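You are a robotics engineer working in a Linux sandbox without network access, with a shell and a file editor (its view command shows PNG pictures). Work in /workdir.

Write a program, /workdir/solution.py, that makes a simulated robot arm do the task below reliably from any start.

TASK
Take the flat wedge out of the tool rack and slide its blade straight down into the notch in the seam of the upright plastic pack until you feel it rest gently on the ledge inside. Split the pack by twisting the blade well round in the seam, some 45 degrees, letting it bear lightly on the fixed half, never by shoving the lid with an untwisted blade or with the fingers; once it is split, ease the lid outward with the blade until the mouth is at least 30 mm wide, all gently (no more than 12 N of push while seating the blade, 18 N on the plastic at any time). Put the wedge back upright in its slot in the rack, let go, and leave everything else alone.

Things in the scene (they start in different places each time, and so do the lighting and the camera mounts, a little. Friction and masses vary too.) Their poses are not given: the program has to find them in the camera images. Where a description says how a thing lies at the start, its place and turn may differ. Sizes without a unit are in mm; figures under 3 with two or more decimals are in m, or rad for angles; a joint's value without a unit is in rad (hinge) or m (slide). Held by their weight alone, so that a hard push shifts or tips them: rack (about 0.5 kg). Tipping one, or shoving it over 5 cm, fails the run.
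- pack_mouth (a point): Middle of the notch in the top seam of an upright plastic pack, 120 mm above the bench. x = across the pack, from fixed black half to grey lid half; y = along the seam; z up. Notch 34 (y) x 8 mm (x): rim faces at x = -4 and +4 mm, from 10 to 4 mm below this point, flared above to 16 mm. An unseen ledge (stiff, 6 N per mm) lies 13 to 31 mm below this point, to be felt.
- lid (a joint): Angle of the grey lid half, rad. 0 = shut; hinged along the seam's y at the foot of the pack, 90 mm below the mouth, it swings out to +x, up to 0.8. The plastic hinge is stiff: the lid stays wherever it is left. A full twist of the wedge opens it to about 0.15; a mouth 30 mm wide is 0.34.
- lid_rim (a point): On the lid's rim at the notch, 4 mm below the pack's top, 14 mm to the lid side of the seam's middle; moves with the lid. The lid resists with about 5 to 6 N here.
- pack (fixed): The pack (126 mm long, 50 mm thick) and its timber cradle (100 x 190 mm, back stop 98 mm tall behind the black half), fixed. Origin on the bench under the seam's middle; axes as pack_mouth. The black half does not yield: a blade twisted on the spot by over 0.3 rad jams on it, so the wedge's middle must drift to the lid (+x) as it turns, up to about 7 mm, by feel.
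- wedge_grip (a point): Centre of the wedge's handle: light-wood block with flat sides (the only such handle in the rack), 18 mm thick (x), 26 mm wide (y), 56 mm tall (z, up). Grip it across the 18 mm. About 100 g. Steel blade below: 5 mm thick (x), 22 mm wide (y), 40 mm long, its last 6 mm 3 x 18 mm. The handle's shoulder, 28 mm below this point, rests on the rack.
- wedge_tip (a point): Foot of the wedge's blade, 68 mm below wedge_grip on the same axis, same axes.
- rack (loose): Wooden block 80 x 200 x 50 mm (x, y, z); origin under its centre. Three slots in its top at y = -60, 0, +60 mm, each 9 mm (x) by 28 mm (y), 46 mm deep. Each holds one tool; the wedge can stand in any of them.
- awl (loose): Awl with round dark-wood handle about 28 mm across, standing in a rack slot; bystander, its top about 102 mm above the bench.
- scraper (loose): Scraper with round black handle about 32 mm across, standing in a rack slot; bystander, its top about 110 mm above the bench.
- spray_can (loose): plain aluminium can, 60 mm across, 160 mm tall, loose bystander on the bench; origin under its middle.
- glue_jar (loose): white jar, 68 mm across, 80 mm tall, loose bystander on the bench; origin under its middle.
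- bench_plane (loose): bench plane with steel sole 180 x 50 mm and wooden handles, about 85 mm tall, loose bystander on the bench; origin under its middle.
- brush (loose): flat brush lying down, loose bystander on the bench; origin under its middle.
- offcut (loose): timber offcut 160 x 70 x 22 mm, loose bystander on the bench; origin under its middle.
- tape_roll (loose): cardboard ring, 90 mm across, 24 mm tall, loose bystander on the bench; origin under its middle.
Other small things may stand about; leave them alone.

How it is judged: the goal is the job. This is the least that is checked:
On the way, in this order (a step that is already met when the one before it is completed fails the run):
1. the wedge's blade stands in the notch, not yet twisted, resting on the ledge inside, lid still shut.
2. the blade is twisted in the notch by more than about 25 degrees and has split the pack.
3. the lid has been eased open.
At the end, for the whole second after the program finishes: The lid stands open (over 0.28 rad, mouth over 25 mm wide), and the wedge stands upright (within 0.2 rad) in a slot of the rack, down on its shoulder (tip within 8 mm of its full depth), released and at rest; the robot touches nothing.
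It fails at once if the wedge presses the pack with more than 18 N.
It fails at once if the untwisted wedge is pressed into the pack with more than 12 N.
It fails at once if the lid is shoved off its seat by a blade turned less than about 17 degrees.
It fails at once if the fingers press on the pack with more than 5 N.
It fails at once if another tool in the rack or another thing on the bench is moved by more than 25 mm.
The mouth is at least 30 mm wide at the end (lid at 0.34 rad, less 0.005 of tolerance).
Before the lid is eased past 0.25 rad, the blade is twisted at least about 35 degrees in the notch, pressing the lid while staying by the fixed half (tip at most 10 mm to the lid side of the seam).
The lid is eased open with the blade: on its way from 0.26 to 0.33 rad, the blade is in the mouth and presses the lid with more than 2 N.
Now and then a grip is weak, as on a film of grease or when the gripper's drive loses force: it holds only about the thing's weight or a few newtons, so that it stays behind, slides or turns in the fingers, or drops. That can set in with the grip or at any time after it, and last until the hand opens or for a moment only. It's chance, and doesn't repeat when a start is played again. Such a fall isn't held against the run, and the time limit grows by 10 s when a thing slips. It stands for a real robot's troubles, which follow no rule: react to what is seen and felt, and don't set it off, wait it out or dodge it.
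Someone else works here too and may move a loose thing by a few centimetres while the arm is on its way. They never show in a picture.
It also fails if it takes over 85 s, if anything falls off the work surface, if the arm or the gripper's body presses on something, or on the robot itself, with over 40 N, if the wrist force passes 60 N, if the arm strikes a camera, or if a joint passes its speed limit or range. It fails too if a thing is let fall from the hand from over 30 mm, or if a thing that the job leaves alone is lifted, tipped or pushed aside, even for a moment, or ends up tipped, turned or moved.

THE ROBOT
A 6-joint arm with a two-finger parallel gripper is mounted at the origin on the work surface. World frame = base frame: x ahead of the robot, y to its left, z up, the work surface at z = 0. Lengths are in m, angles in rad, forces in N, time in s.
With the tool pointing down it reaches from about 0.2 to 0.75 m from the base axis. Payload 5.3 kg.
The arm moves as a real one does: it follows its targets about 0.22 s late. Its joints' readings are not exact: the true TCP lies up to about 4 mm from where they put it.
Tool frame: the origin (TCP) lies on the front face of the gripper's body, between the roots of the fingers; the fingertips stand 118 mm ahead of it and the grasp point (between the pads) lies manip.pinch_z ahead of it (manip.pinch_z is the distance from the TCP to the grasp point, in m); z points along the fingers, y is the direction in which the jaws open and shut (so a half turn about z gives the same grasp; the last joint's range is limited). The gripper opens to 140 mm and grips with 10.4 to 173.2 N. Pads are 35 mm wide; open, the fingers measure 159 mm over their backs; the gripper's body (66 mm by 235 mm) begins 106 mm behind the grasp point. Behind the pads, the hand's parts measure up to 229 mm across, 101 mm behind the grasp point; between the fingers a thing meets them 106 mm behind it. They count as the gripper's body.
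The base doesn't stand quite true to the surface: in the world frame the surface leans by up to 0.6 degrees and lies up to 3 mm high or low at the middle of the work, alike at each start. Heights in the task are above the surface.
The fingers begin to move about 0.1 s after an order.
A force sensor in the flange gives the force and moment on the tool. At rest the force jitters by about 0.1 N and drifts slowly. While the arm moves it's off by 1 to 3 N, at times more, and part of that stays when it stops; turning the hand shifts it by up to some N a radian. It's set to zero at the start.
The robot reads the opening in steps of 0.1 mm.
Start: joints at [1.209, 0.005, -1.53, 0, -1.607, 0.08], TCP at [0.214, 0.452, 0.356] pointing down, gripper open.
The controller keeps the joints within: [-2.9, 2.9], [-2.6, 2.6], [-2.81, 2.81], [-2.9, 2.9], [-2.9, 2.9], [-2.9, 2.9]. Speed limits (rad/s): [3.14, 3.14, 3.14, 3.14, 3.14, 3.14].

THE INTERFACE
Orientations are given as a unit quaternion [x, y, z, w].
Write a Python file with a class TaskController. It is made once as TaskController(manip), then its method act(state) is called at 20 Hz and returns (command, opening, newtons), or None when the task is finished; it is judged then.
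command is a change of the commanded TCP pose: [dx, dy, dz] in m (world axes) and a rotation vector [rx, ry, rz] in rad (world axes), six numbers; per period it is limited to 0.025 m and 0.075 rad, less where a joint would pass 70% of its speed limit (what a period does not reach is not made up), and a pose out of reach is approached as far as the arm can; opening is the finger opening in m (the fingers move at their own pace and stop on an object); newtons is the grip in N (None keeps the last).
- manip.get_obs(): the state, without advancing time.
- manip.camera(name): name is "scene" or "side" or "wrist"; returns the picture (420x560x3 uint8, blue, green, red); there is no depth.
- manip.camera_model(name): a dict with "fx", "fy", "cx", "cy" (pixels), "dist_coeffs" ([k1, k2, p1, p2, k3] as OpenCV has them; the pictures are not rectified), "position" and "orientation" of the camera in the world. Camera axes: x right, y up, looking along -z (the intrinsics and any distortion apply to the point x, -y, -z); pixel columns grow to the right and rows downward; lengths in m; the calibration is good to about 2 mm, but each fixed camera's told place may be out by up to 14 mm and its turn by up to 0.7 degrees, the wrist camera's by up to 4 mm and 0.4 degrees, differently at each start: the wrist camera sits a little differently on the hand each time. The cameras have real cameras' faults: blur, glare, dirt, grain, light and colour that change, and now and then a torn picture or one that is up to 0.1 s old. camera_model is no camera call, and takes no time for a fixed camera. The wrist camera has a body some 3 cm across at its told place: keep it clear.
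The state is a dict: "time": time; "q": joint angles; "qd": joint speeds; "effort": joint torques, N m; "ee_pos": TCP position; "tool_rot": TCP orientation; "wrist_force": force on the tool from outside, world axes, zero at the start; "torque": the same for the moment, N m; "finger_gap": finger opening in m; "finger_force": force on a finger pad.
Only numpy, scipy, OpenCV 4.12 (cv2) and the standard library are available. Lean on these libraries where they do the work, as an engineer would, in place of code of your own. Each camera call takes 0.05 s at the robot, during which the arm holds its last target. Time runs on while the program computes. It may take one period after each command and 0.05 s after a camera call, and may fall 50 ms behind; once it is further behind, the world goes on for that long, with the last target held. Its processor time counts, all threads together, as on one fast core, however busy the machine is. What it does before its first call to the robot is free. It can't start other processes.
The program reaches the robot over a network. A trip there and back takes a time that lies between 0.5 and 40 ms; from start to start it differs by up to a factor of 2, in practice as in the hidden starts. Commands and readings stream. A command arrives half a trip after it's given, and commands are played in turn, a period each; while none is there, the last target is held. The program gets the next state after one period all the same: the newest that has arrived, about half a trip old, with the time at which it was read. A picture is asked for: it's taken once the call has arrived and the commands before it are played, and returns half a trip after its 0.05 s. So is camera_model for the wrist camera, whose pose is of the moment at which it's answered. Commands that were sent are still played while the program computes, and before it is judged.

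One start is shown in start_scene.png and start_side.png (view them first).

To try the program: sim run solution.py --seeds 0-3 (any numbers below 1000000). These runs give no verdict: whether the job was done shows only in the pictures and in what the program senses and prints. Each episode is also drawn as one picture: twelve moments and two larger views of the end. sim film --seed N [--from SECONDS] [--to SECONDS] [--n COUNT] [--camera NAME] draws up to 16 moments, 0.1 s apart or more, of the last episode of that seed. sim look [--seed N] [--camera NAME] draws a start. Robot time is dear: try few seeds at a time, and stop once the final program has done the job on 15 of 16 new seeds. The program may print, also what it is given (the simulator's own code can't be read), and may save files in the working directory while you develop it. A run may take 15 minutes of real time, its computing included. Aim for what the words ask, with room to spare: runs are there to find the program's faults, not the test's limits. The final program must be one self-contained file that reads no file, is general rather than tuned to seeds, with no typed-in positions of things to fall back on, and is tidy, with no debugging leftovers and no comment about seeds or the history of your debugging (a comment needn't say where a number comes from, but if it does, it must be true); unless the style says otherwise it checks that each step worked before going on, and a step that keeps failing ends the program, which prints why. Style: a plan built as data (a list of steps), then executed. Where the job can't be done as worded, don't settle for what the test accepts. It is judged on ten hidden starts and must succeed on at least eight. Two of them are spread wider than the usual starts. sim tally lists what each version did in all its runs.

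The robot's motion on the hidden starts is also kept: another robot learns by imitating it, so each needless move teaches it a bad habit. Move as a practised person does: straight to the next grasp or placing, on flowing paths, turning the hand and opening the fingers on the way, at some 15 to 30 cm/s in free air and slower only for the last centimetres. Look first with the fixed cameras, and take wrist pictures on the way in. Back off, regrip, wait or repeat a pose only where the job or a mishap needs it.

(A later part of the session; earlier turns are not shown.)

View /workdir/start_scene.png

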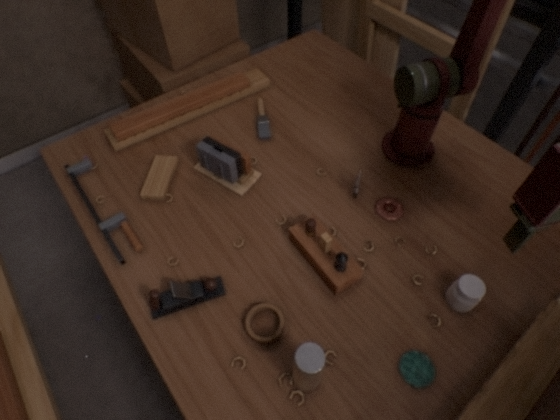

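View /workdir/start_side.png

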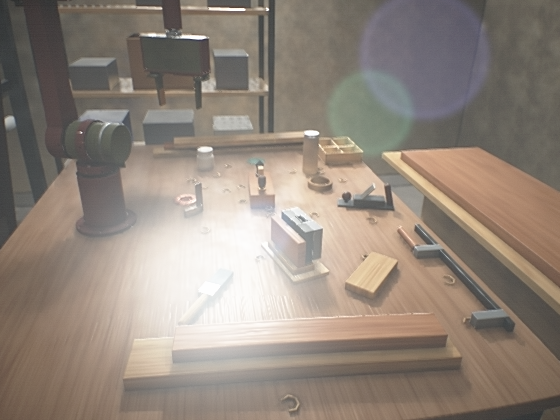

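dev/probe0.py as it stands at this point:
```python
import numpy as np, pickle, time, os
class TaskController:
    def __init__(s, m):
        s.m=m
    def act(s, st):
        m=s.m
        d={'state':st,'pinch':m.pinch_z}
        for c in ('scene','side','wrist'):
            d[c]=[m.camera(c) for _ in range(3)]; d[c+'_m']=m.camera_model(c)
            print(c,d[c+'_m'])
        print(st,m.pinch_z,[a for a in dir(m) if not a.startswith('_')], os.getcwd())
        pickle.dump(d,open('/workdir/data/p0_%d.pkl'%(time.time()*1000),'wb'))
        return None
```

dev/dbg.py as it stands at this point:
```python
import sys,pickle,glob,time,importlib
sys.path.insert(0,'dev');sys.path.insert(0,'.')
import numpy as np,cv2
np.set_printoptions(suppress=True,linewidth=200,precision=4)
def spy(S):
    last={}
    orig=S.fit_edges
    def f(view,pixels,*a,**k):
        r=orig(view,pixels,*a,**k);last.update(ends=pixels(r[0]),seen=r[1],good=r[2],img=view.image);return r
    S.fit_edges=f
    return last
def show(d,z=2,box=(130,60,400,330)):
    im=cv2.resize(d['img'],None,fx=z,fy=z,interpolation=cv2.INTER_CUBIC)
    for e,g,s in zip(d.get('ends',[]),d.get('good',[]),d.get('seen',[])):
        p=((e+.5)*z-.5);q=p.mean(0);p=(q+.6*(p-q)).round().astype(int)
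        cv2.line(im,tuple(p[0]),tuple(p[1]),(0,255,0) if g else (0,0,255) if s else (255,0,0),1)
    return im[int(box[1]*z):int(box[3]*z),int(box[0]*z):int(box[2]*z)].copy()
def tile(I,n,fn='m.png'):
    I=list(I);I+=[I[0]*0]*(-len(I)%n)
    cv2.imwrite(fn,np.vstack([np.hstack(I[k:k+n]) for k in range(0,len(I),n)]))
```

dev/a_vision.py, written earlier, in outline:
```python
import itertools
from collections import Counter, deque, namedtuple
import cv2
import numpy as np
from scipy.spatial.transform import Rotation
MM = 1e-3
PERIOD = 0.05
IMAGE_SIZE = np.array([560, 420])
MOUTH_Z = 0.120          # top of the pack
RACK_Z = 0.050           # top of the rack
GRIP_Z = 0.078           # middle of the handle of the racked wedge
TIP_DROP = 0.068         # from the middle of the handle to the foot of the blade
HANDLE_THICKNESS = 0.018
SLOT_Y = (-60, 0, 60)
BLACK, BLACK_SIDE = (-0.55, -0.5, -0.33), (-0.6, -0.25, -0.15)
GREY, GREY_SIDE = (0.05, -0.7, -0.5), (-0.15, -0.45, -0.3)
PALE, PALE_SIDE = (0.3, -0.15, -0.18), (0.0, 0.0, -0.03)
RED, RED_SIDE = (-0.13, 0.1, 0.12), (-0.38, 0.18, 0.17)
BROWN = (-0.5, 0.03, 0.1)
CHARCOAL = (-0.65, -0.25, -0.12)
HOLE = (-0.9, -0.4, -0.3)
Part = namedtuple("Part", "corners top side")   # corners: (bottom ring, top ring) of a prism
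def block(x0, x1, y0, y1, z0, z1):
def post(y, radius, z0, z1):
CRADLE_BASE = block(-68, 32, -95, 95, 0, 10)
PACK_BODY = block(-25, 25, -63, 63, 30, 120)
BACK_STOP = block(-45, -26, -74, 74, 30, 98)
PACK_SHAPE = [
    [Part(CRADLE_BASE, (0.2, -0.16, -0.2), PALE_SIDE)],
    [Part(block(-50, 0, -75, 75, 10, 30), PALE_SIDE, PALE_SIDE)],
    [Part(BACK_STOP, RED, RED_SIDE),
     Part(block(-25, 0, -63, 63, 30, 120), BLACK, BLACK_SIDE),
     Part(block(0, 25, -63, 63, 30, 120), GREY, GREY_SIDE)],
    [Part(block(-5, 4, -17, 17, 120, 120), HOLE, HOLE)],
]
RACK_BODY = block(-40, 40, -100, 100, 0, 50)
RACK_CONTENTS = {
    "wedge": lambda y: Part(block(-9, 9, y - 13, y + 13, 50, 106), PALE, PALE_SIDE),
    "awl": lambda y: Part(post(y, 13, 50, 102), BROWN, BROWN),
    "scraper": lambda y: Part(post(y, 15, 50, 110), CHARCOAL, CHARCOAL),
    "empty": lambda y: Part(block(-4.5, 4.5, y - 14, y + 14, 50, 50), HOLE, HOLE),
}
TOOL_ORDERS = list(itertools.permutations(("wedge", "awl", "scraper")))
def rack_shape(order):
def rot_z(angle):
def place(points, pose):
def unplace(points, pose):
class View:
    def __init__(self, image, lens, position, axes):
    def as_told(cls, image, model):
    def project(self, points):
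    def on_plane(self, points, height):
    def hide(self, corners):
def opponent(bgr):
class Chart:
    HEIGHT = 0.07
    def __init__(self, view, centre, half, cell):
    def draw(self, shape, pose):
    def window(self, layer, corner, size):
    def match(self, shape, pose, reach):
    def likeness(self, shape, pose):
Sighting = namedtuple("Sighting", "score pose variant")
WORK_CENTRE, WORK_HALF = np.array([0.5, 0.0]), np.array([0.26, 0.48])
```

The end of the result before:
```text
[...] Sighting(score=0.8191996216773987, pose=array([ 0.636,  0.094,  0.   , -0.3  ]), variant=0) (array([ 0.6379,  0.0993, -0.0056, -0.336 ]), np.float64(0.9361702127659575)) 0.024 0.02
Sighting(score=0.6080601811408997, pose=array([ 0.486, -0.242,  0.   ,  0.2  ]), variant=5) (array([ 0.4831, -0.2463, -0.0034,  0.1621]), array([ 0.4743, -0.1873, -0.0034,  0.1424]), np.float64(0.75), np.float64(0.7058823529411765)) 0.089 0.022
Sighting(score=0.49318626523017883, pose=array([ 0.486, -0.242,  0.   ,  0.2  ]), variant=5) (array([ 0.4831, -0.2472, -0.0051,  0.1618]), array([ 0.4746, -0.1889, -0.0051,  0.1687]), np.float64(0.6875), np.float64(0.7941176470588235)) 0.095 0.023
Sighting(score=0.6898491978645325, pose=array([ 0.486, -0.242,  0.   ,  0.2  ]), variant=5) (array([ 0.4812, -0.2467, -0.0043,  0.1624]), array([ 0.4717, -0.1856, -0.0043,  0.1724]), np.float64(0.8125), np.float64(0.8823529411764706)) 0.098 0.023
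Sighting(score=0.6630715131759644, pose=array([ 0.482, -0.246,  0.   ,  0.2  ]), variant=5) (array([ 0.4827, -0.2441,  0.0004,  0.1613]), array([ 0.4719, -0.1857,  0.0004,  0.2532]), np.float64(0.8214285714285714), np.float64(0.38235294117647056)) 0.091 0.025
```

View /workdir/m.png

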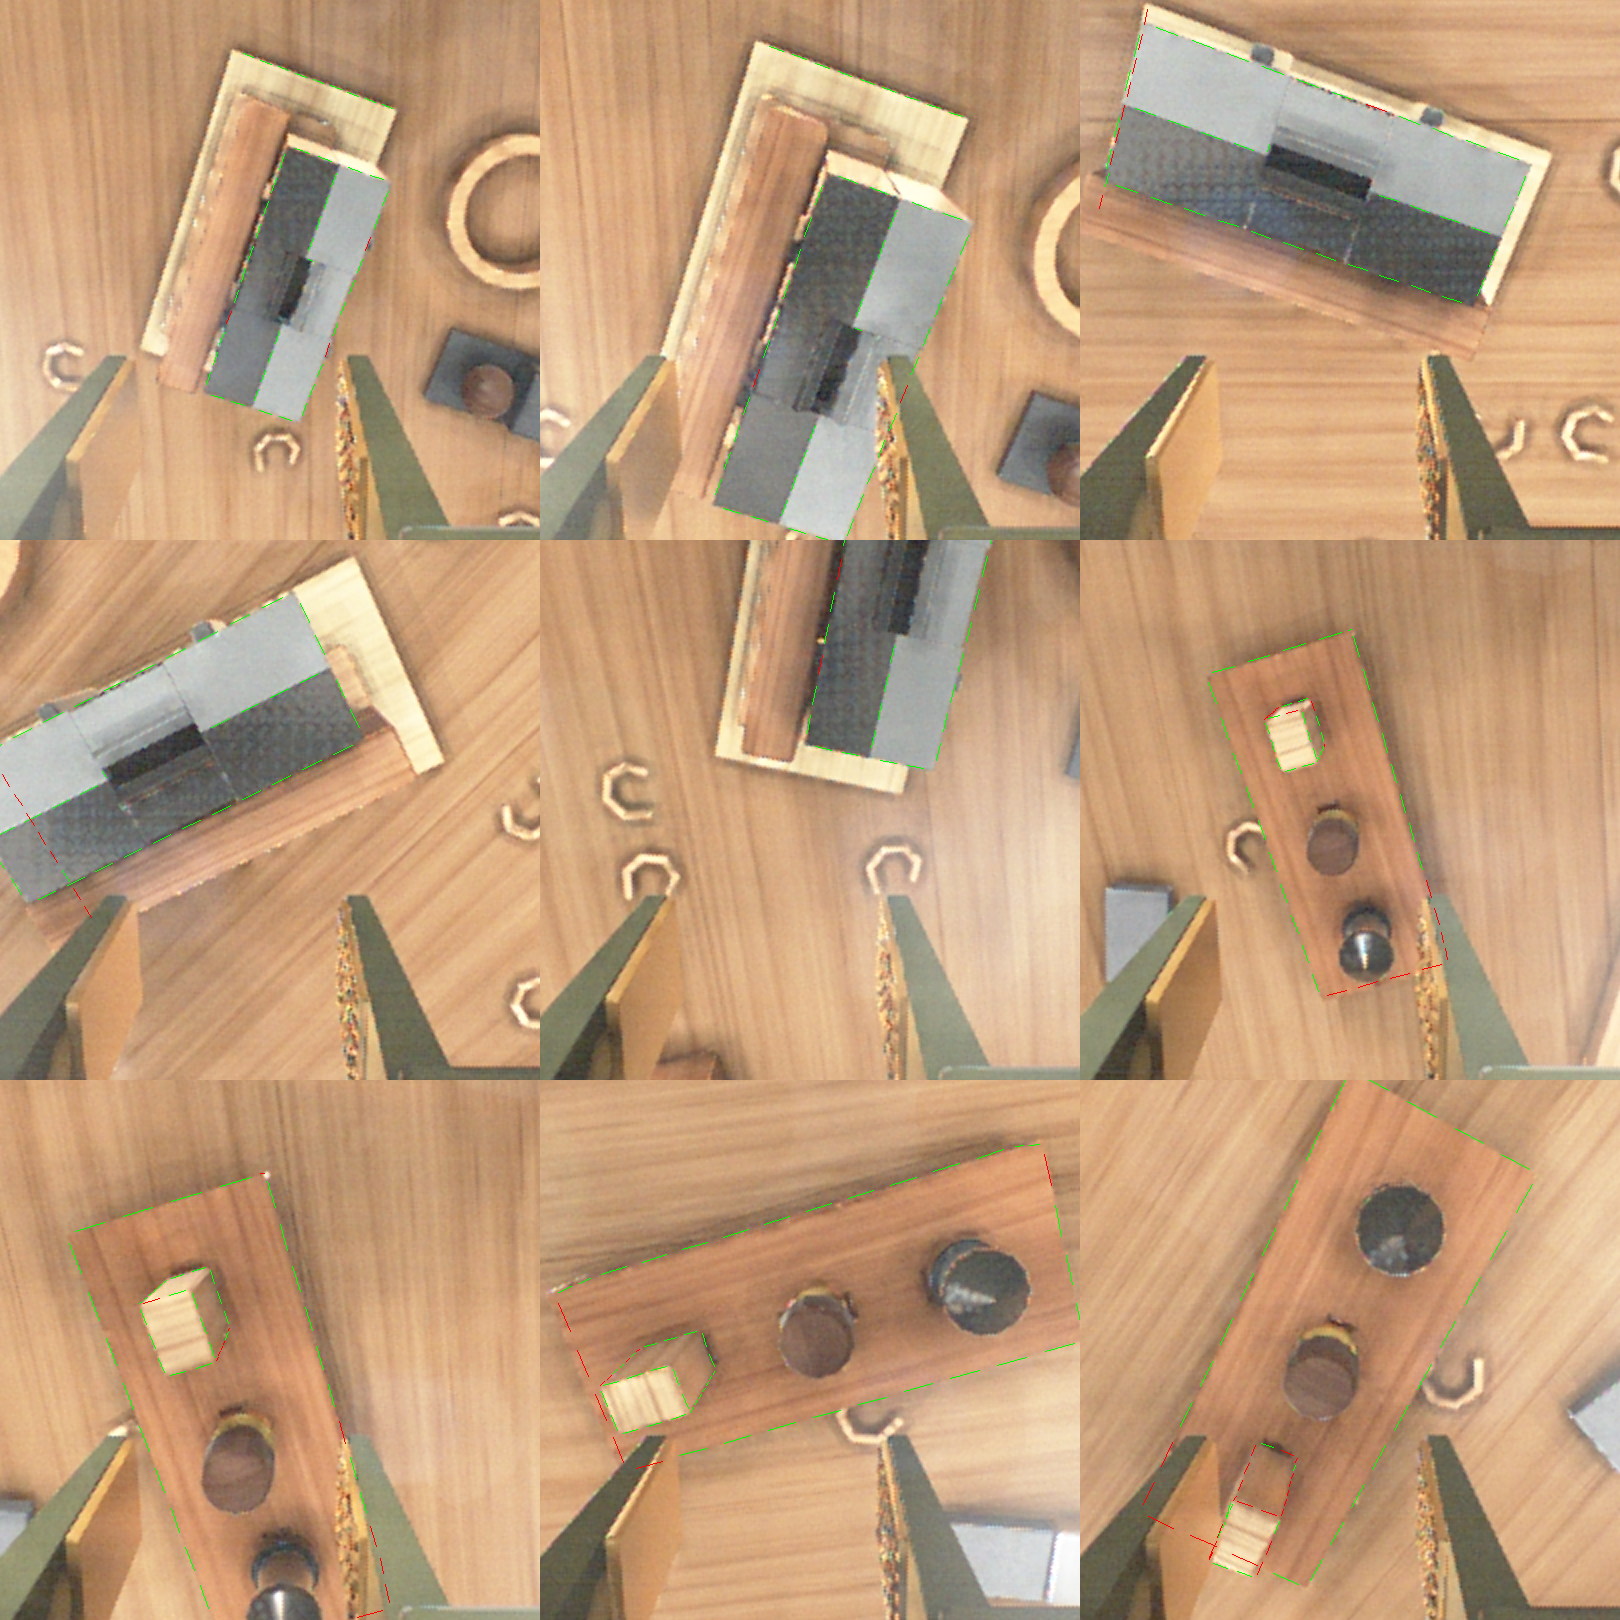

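```bash
cd /workdir; sim run dev/probe0.py --seeds 14-29 | grep -c ran; cat > dev/t6.py <<'E'
from dbg import *
from a_vision import *
import a_vision as S
from multiprocessing import Pool
cv2.setNumThreads(1)
D=[pickle.load(open(f,'rb')) for f in sorted(glob.glob('data/p0*'))]
def run(a):
    i,(hp,w,cell,clip)=a
    d=D[i];v=View.as_told(np.mean(d['scene'],0).astype('u1'),d['scene_m'])
    def filt(t):
        t=t*np.float32(w)
        if hp: t=t-.9*cv2.GaussianBlur(t,(0,0),hp/cell,borderType=cv2.BORDER_CONSTANT)
        return t
    class C(Chart):
        def draw(s,*a):
            t,c=Chart.draw(s,*a);return filt(t),c
    ch=C(v,WORK_CENTRE,WORK_HALF+.17,cell);ch.tones=filt(np.maximum(ch.tones,np.float32([-.8,-clip,-clip])))
    R=[]
    for u,vv in itertools.product((-0.5, 0.5), (-0.75, -0.25, 0.25, 0.75)):
        xy = WORK_CENTRE + WORK_HALF * [u, vv]
        R+=[ch.match(rack_shape(TOOL_ORDERS[k]),np.r_[xy,0,yaw],.13) for k in range(6) for yaw in np.arange(-np.pi/2,np.pi/2,np.pi/12)]
    R.sort(key=lambda r:-r[0]);b=R[0];s=[r for r in R if np.linalg.norm(r[1][:2]-b[1][:2])>.04][0]
    return b,s
with Pool(4) as p:
  ref=None
  for cfg in [(.015,(1,1,2),.006,.3),(0,(1,1,1),.006,.8),(0,(1,1,2),.006,.3),(.015,(1,1,1),.006,.8),(.01,(1,1,2),.006,.3),(.015,(1,.5,3),.006,.25),(.025,(1,1,2),.006,.3)]:
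    r=p.map(run,[(i,cfg) for i in range(len(D))])
    if ref is None: ref=[x[0][1] for x in r];print(np.array(ref))
    m=np.array([(b[0]-s[0])*(1 if np.linalg.norm(b[1][:2]-g[:2])<.03 else -1) for (b,s),g in zip(r,ref)])
    print(cfg,np.sort(m)[:8].round(2),m.mean().round(3),np.argsort(m)[:5])
E
python3 dev/t6.py
```

```text
16
[[ 0.594   0.114   0.     -0.    ]
 [ 0.478  -0.246   0.      0.2618]
 [ 0.594  -0.15    0.     -0.2618]
 [ 0.552   0.156   0.     -0.2618]
 [ 0.534   0.12    0.     -0.2618]
 [ 0.558  -0.246   0.     -0.2618]
 [ 0.648  -0.174   0.     -0.    ]
 [ 0.594   0.162   0.      0.2618]
 [ 0.552  -0.246   0.     -0.2618]
 [ 0.612   0.186   0.      0.2618]
 [ 0.54   -0.216   0.      0.2618]
 [ 0.478  -0.144   0.     -0.2618]
 [ 0.552   0.222   0.     -0.2618]
 [ 0.552   0.42    0.     -0.    ]
 [ 0.546   0.228   0.      0.2618]
 [ 0.63   -0.168   0.     -0.    ]
 [ 0.63    0.144   0.     -0.    ]
 [ 0.534  -0.162   0.     -0.    ]
 [ 0.552   0.18    0.      0.2618]
 [ 0.582   0.15    0.     -0.    ]
 [ 0.57   -0.246   0.     -0.2618]
 [ 0.558   0.186   0.     -0.    ]
 [ 0.612   0.168   0.      0.2618]
 [ 0.6    -0.162   0.     -0.2618]
 [ 0.6     0.192   0.     -0.2618]
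 [ 0.552  -0.294   0.      0.2618]
 [ 0.588  -0.198   0.     -0.2618]
 [ 0.564   0.264   0.     -0.2618]
 [ 0.49   -0.162   0.      0.2618]
 [ 0.504  -0.192   0.     -0.    ]]
(0.015, (1, 1, 2), 0.006, 0.3) [0.01 0.01 0.03 0.03 0.04 0.04 0.05 0.06] 0.084 [21  4 17 13 24]
(0, (1, 1, 1), 0.006, 0.8) [-0.1  -0.08 -0.07 -0.05 -0.01 -0.01  0.02  0.02] 0.072 [21 13 22 24  9]
(0, (1, 1, 2), 0.006, 0.3) [-0.11 -0.08 -0.04  0.02  0.03  0.03  0.04  0.06] 0.109 [13 21  4 22 29]
(0.015, (1, 1, 1), 0.006, 0.8) [-0.04  0.    0.02  0.04  0.04  0.05  0.05  0.05] 0.074 [21 17  4 12 13]
(0.01, (1, 1, 2), 0.006, 0.3) [0.01 0.01 0.02 0.02 0.02 0.02 0.03 0.04] 0.064 [17 21  4 24 13]
(0.015, (1, 0.5, 3), 0.006, 0.25) [-0.01  0.    0.02  0.03  0.04  0.04  0.04  0.05] 0.082 [13 17  4 24 21]
(0.025, (1, 1, 2), 0.006, 0.3) [-0.01 -0.01  0.03  0.06  0.06  0.07  0.08  0.08] 0.111 [13 21  4 29 27]
```

```bash
cd /workdir; cat > dev/t7.py <<'E'
from dbg import *
from a_vision import *
D=[pickle.load(open(f,'rb')) for f in sorted(glob.glob('data/p0*'))]
A=[];B=[];C=[];E=[]
for i in (0,4,13,17,21,22,24):
    d=D[i];v=View.as_told(np.mean(d['scene'],0).astype('u1'),d['scene_m'])
    ch=Chart(v,(.55,0),(.27,.5),.002)
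    x,y=np.meshgrid(*[ch.origin[k]+np.arange(0,2*h,.002) for k,h in enumerate((.27,.5))])
    f=cv2.remap(v.image,v.project(np.dstack([x,y,x*0+.07])).astype('f4'),None,1)
    A.append(np.clip(f*(110/f.mean()),0,255).astype('u1'))
    g=lambda t:cv2.cvtColor(np.clip(128+t,0,255).astype('u1'),cv2.COLOR_GRAY2BGR)
    T=cv2.GaussianBlur(ch.tones,(0,0),1)
    B.append(g(T[...,2]*500));C.append(g((T[...,2]-.55*T[...,1])*900))
cv2.imwrite('m.png',np.vstack([np.hstack(x) for x in (A,B,C)]))
E
python3 dev/t7.py
```

View /workdir/m.png

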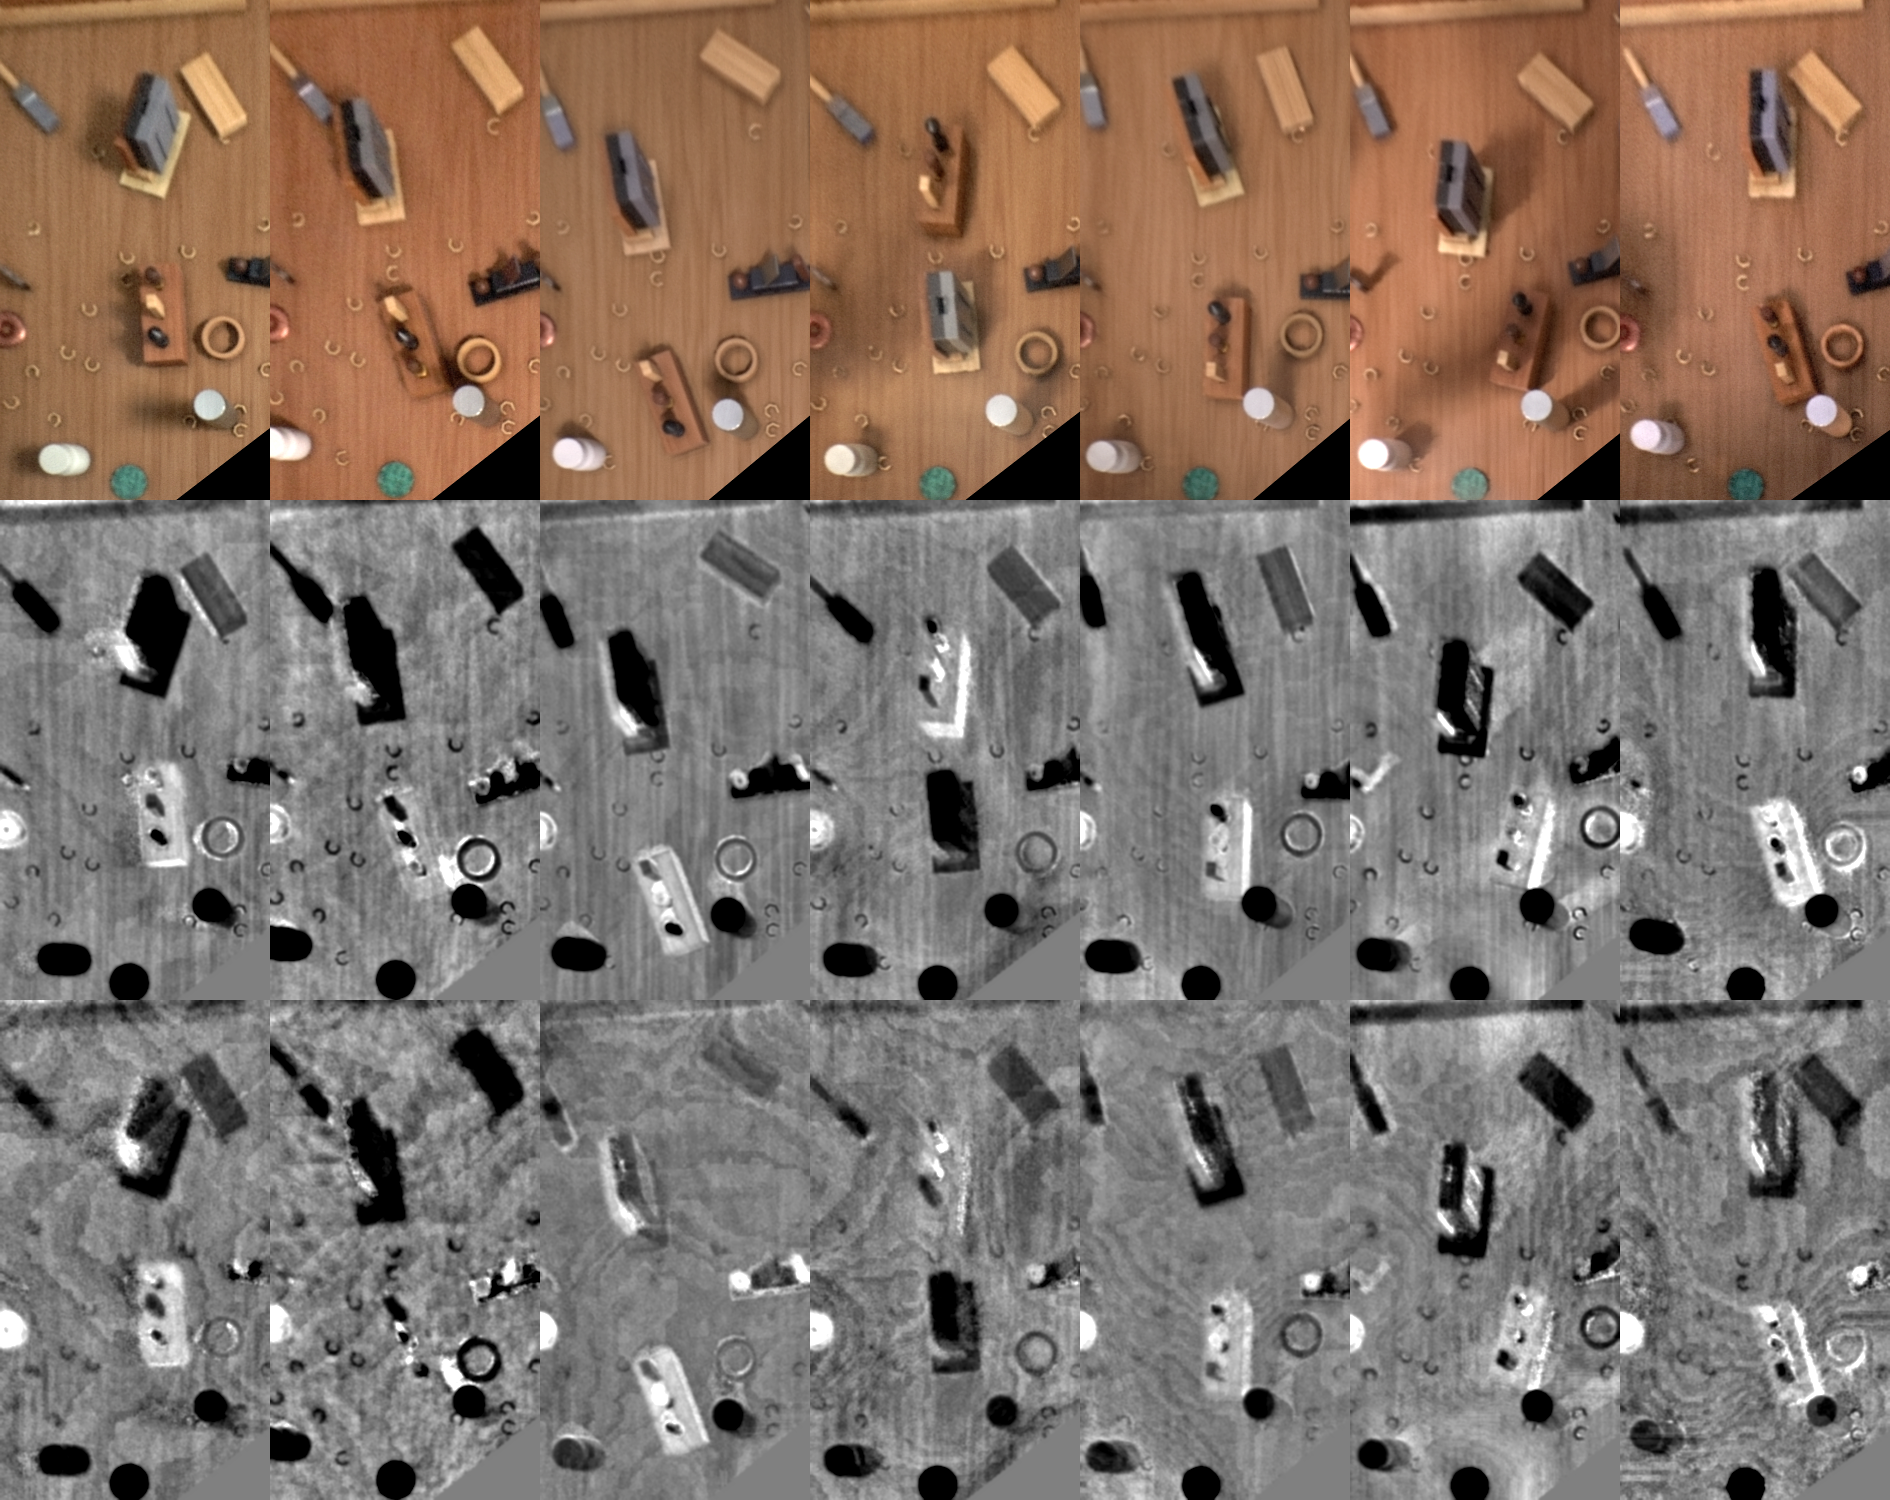

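```bash
cd /workdir; cat > dev/t8.py <<'E'
from dbg import *
from a_vision import *
from multiprocessing import Pool
cv2.setNumThreads(1)
D=[pickle.load(open(f,'rb')) for f in sorted(glob.glob('data/p0*'))]
G=np.array([[.594,.114],[.478,-.246],[.594,-.15],[.552,.156],[.556,.177],[.558,-.246],[.648,-.174],[.594,.162],[.552,-.246],[.612,.186],[.54,-.216],[.478,-.144],[.552,.222],[.529,.3],[.546,.228],[.63,-.168],[.63,.144],[.534,-.162],[.552,.18],[.582,.15],[.57,-.246],[.558,.186],[.612,.168],[.6,-.162],[.6,.192],[.552,-.294],[.588,-.198],[.564,.264],[.49,-.162],[.504,-.192]])
def filt(t,cell): return (t-.8*cv2.GaussianBlur(t,(0,0),.018/cell,borderType=cv2.BORDER_CONSTANT))*np.float32([1,1,1.6])
class C(Chart):
    def __init__(s,*a):
        Chart.__init__(s,*a);s.raw=s.tones;s.tones=filt(np.maximum(s.tones,np.float32([-.8,-.3,-.25])),s.cell)
    def draw(s,*a):
        t,c=Chart.draw(s,*a);return filt(t,s.cell),c
def regions(ch,order,pose):
    sh=rack_shape(order);Z=(0,0,0)
    ids={'wedge':(1,0,0),'awl':(0,1,0),'scraper':(0,0,1)}
    t,c=Chart.draw(ch,[[sh[0][0]._replace(top=Z,side=Z)],[p._replace(top=ids[n],side=ids[n] if n!='wedge' else Z) for p,n in zip(sh[1],order)]],pose)
    u,c=Chart.draw(ch,[[sh[0][0]._replace(top=(1,0,0),side=(0,1,0))],[p._replace(top=Z,side=Z) for p in sh[1]]],pose)
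    W=np.dstack([t,u[...,:2]]).reshape(-1,5)**2;T=ch.window(ch.raw,c,t.shape[1::-1]).reshape(-1,3)
    M=W.T@T/(W.sum(0)[:,None]+1e-6)
    sd=np.sqrt(W[:,3]@(T-M[3])**2/W[:,3].sum())
    return np.r_[(M[:3]-M[3]).ravel(),M[3],M[4],sd]
def run(i):
    t0=time.time()
    d=D[i];v=View.as_told(np.mean(d['scene'],0).astype('u1'),d['scene_m'])
    ch=C(v,WORK_CENTRE,WORK_HALF+.17,.008);fine=C(v,WORK_CENTRE,WORK_HALF+.17,.004)
    R=[]
    for u,vv in itertools.product((-0.5, 0.5), (-0.75, -0.25, 0.25, 0.75)):
        xy = WORK_CENTRE + WORK_HALF * [u, vv]
        R+=[ch.match(rack_shape(TOOL_ORDERS[k]),np.r_[xy,0,yaw],.13)+(k,) for k in range(6) for yaw in np.arange(-np.pi/2,np.pi/2,np.pi/12)]
    R.sort(key=lambda r:-r[0]);P=[]
    for s,p,k in R:
        if len(P)<25 and all(np.linalg.norm(p[:2]-q[:2])>.03 or k!=j for q,j in P):P.append((p,k))
    out=[]
    for n,(p,k) in enumerate(P):
        s,p=max((fine.match(rack_shape(TOOL_ORDERS[k]),p+[0,0,0,a],.012) for a in (-.09,0,.09)),key=lambda r:r[0])
        out.append((np.linalg.norm(p[:2]-G[i])<.02,n,s,regions(fine,TOOL_ORDERS[k],p),p,k))
    return out
if __name__=='__main__':
  with Pool(4) as p: r=p.map(run,range(30))
  pickle.dump(r,open('data/cand.pkl','wb'))
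  T=[max((c for c in o if c[0]),key=lambda c:c[2]) for o in r]
  print([t[1] for t in T]);F=np.array([t[3] for t in T]);print(F.mean(0).round(2),F.std(0).round(2),sep='\n')
  for name,f in [('ncc',lambda c:c[2])]+[('lik%g'%w,lambda c,w=w:c[2]-w*np.minimum(((c[3]-F.mean(0))/(F.std(0)+.02))[:9]**2,9).mean()) for w in (.03,.1)]+[('min',lambda c:c[2]+.3*min(1,c[3][0]/.4,-c[3][3]/.3,-c[3][6]/.45))]:
    m=np.array([max(f(c) for c in o if c[0])-max(f(c) for c in o if not c[0]) for o in r]);print(name,np.sort(m)[:8].round(2),m.mean().round(2),np.argsort(m)[:4])
E
python3 dev/t8.py
```

```text
[0, 1, 0, 0, 1, 0, 0, 0, 0, 0, 0, 0, 0, 0, 0, 0, 0, 0, 0, 0, 0, 0, 0, 0, 0, 0, 0, 0, 0, 0]
[ 0.42 -0.24 -0.26 -0.3  -0.05 -0.   -0.38 -0.32 -0.22 -0.13  0.1   0.12 -0.36  0.18  0.18  0.14  0.08  0.06]
[0.09 0.08 0.06 0.09 0.11 0.08 0.09 0.13 0.11 0.08 0.06 0.05 0.13 0.11 0.08 0.04 0.02 0.02]
ncc [0.03 0.05 0.06 0.09 0.09 0.09 0.1  0.1 ] 0.13 [ 4 16  9 20]
lik0.03 [0.05 0.07 0.08 0.09 0.09 0.11 0.11 0.11] 0.16 [ 4 16 20  9]
lik0.1 [0.08 0.09 0.1  0.11 0.12 0.12 0.13 0.15] 0.23 [20 11  4 16]
min [0.04 0.1  0.1  0.11 0.13 0.13 0.14 0.19] 0.25 [12 27 23 11]
```

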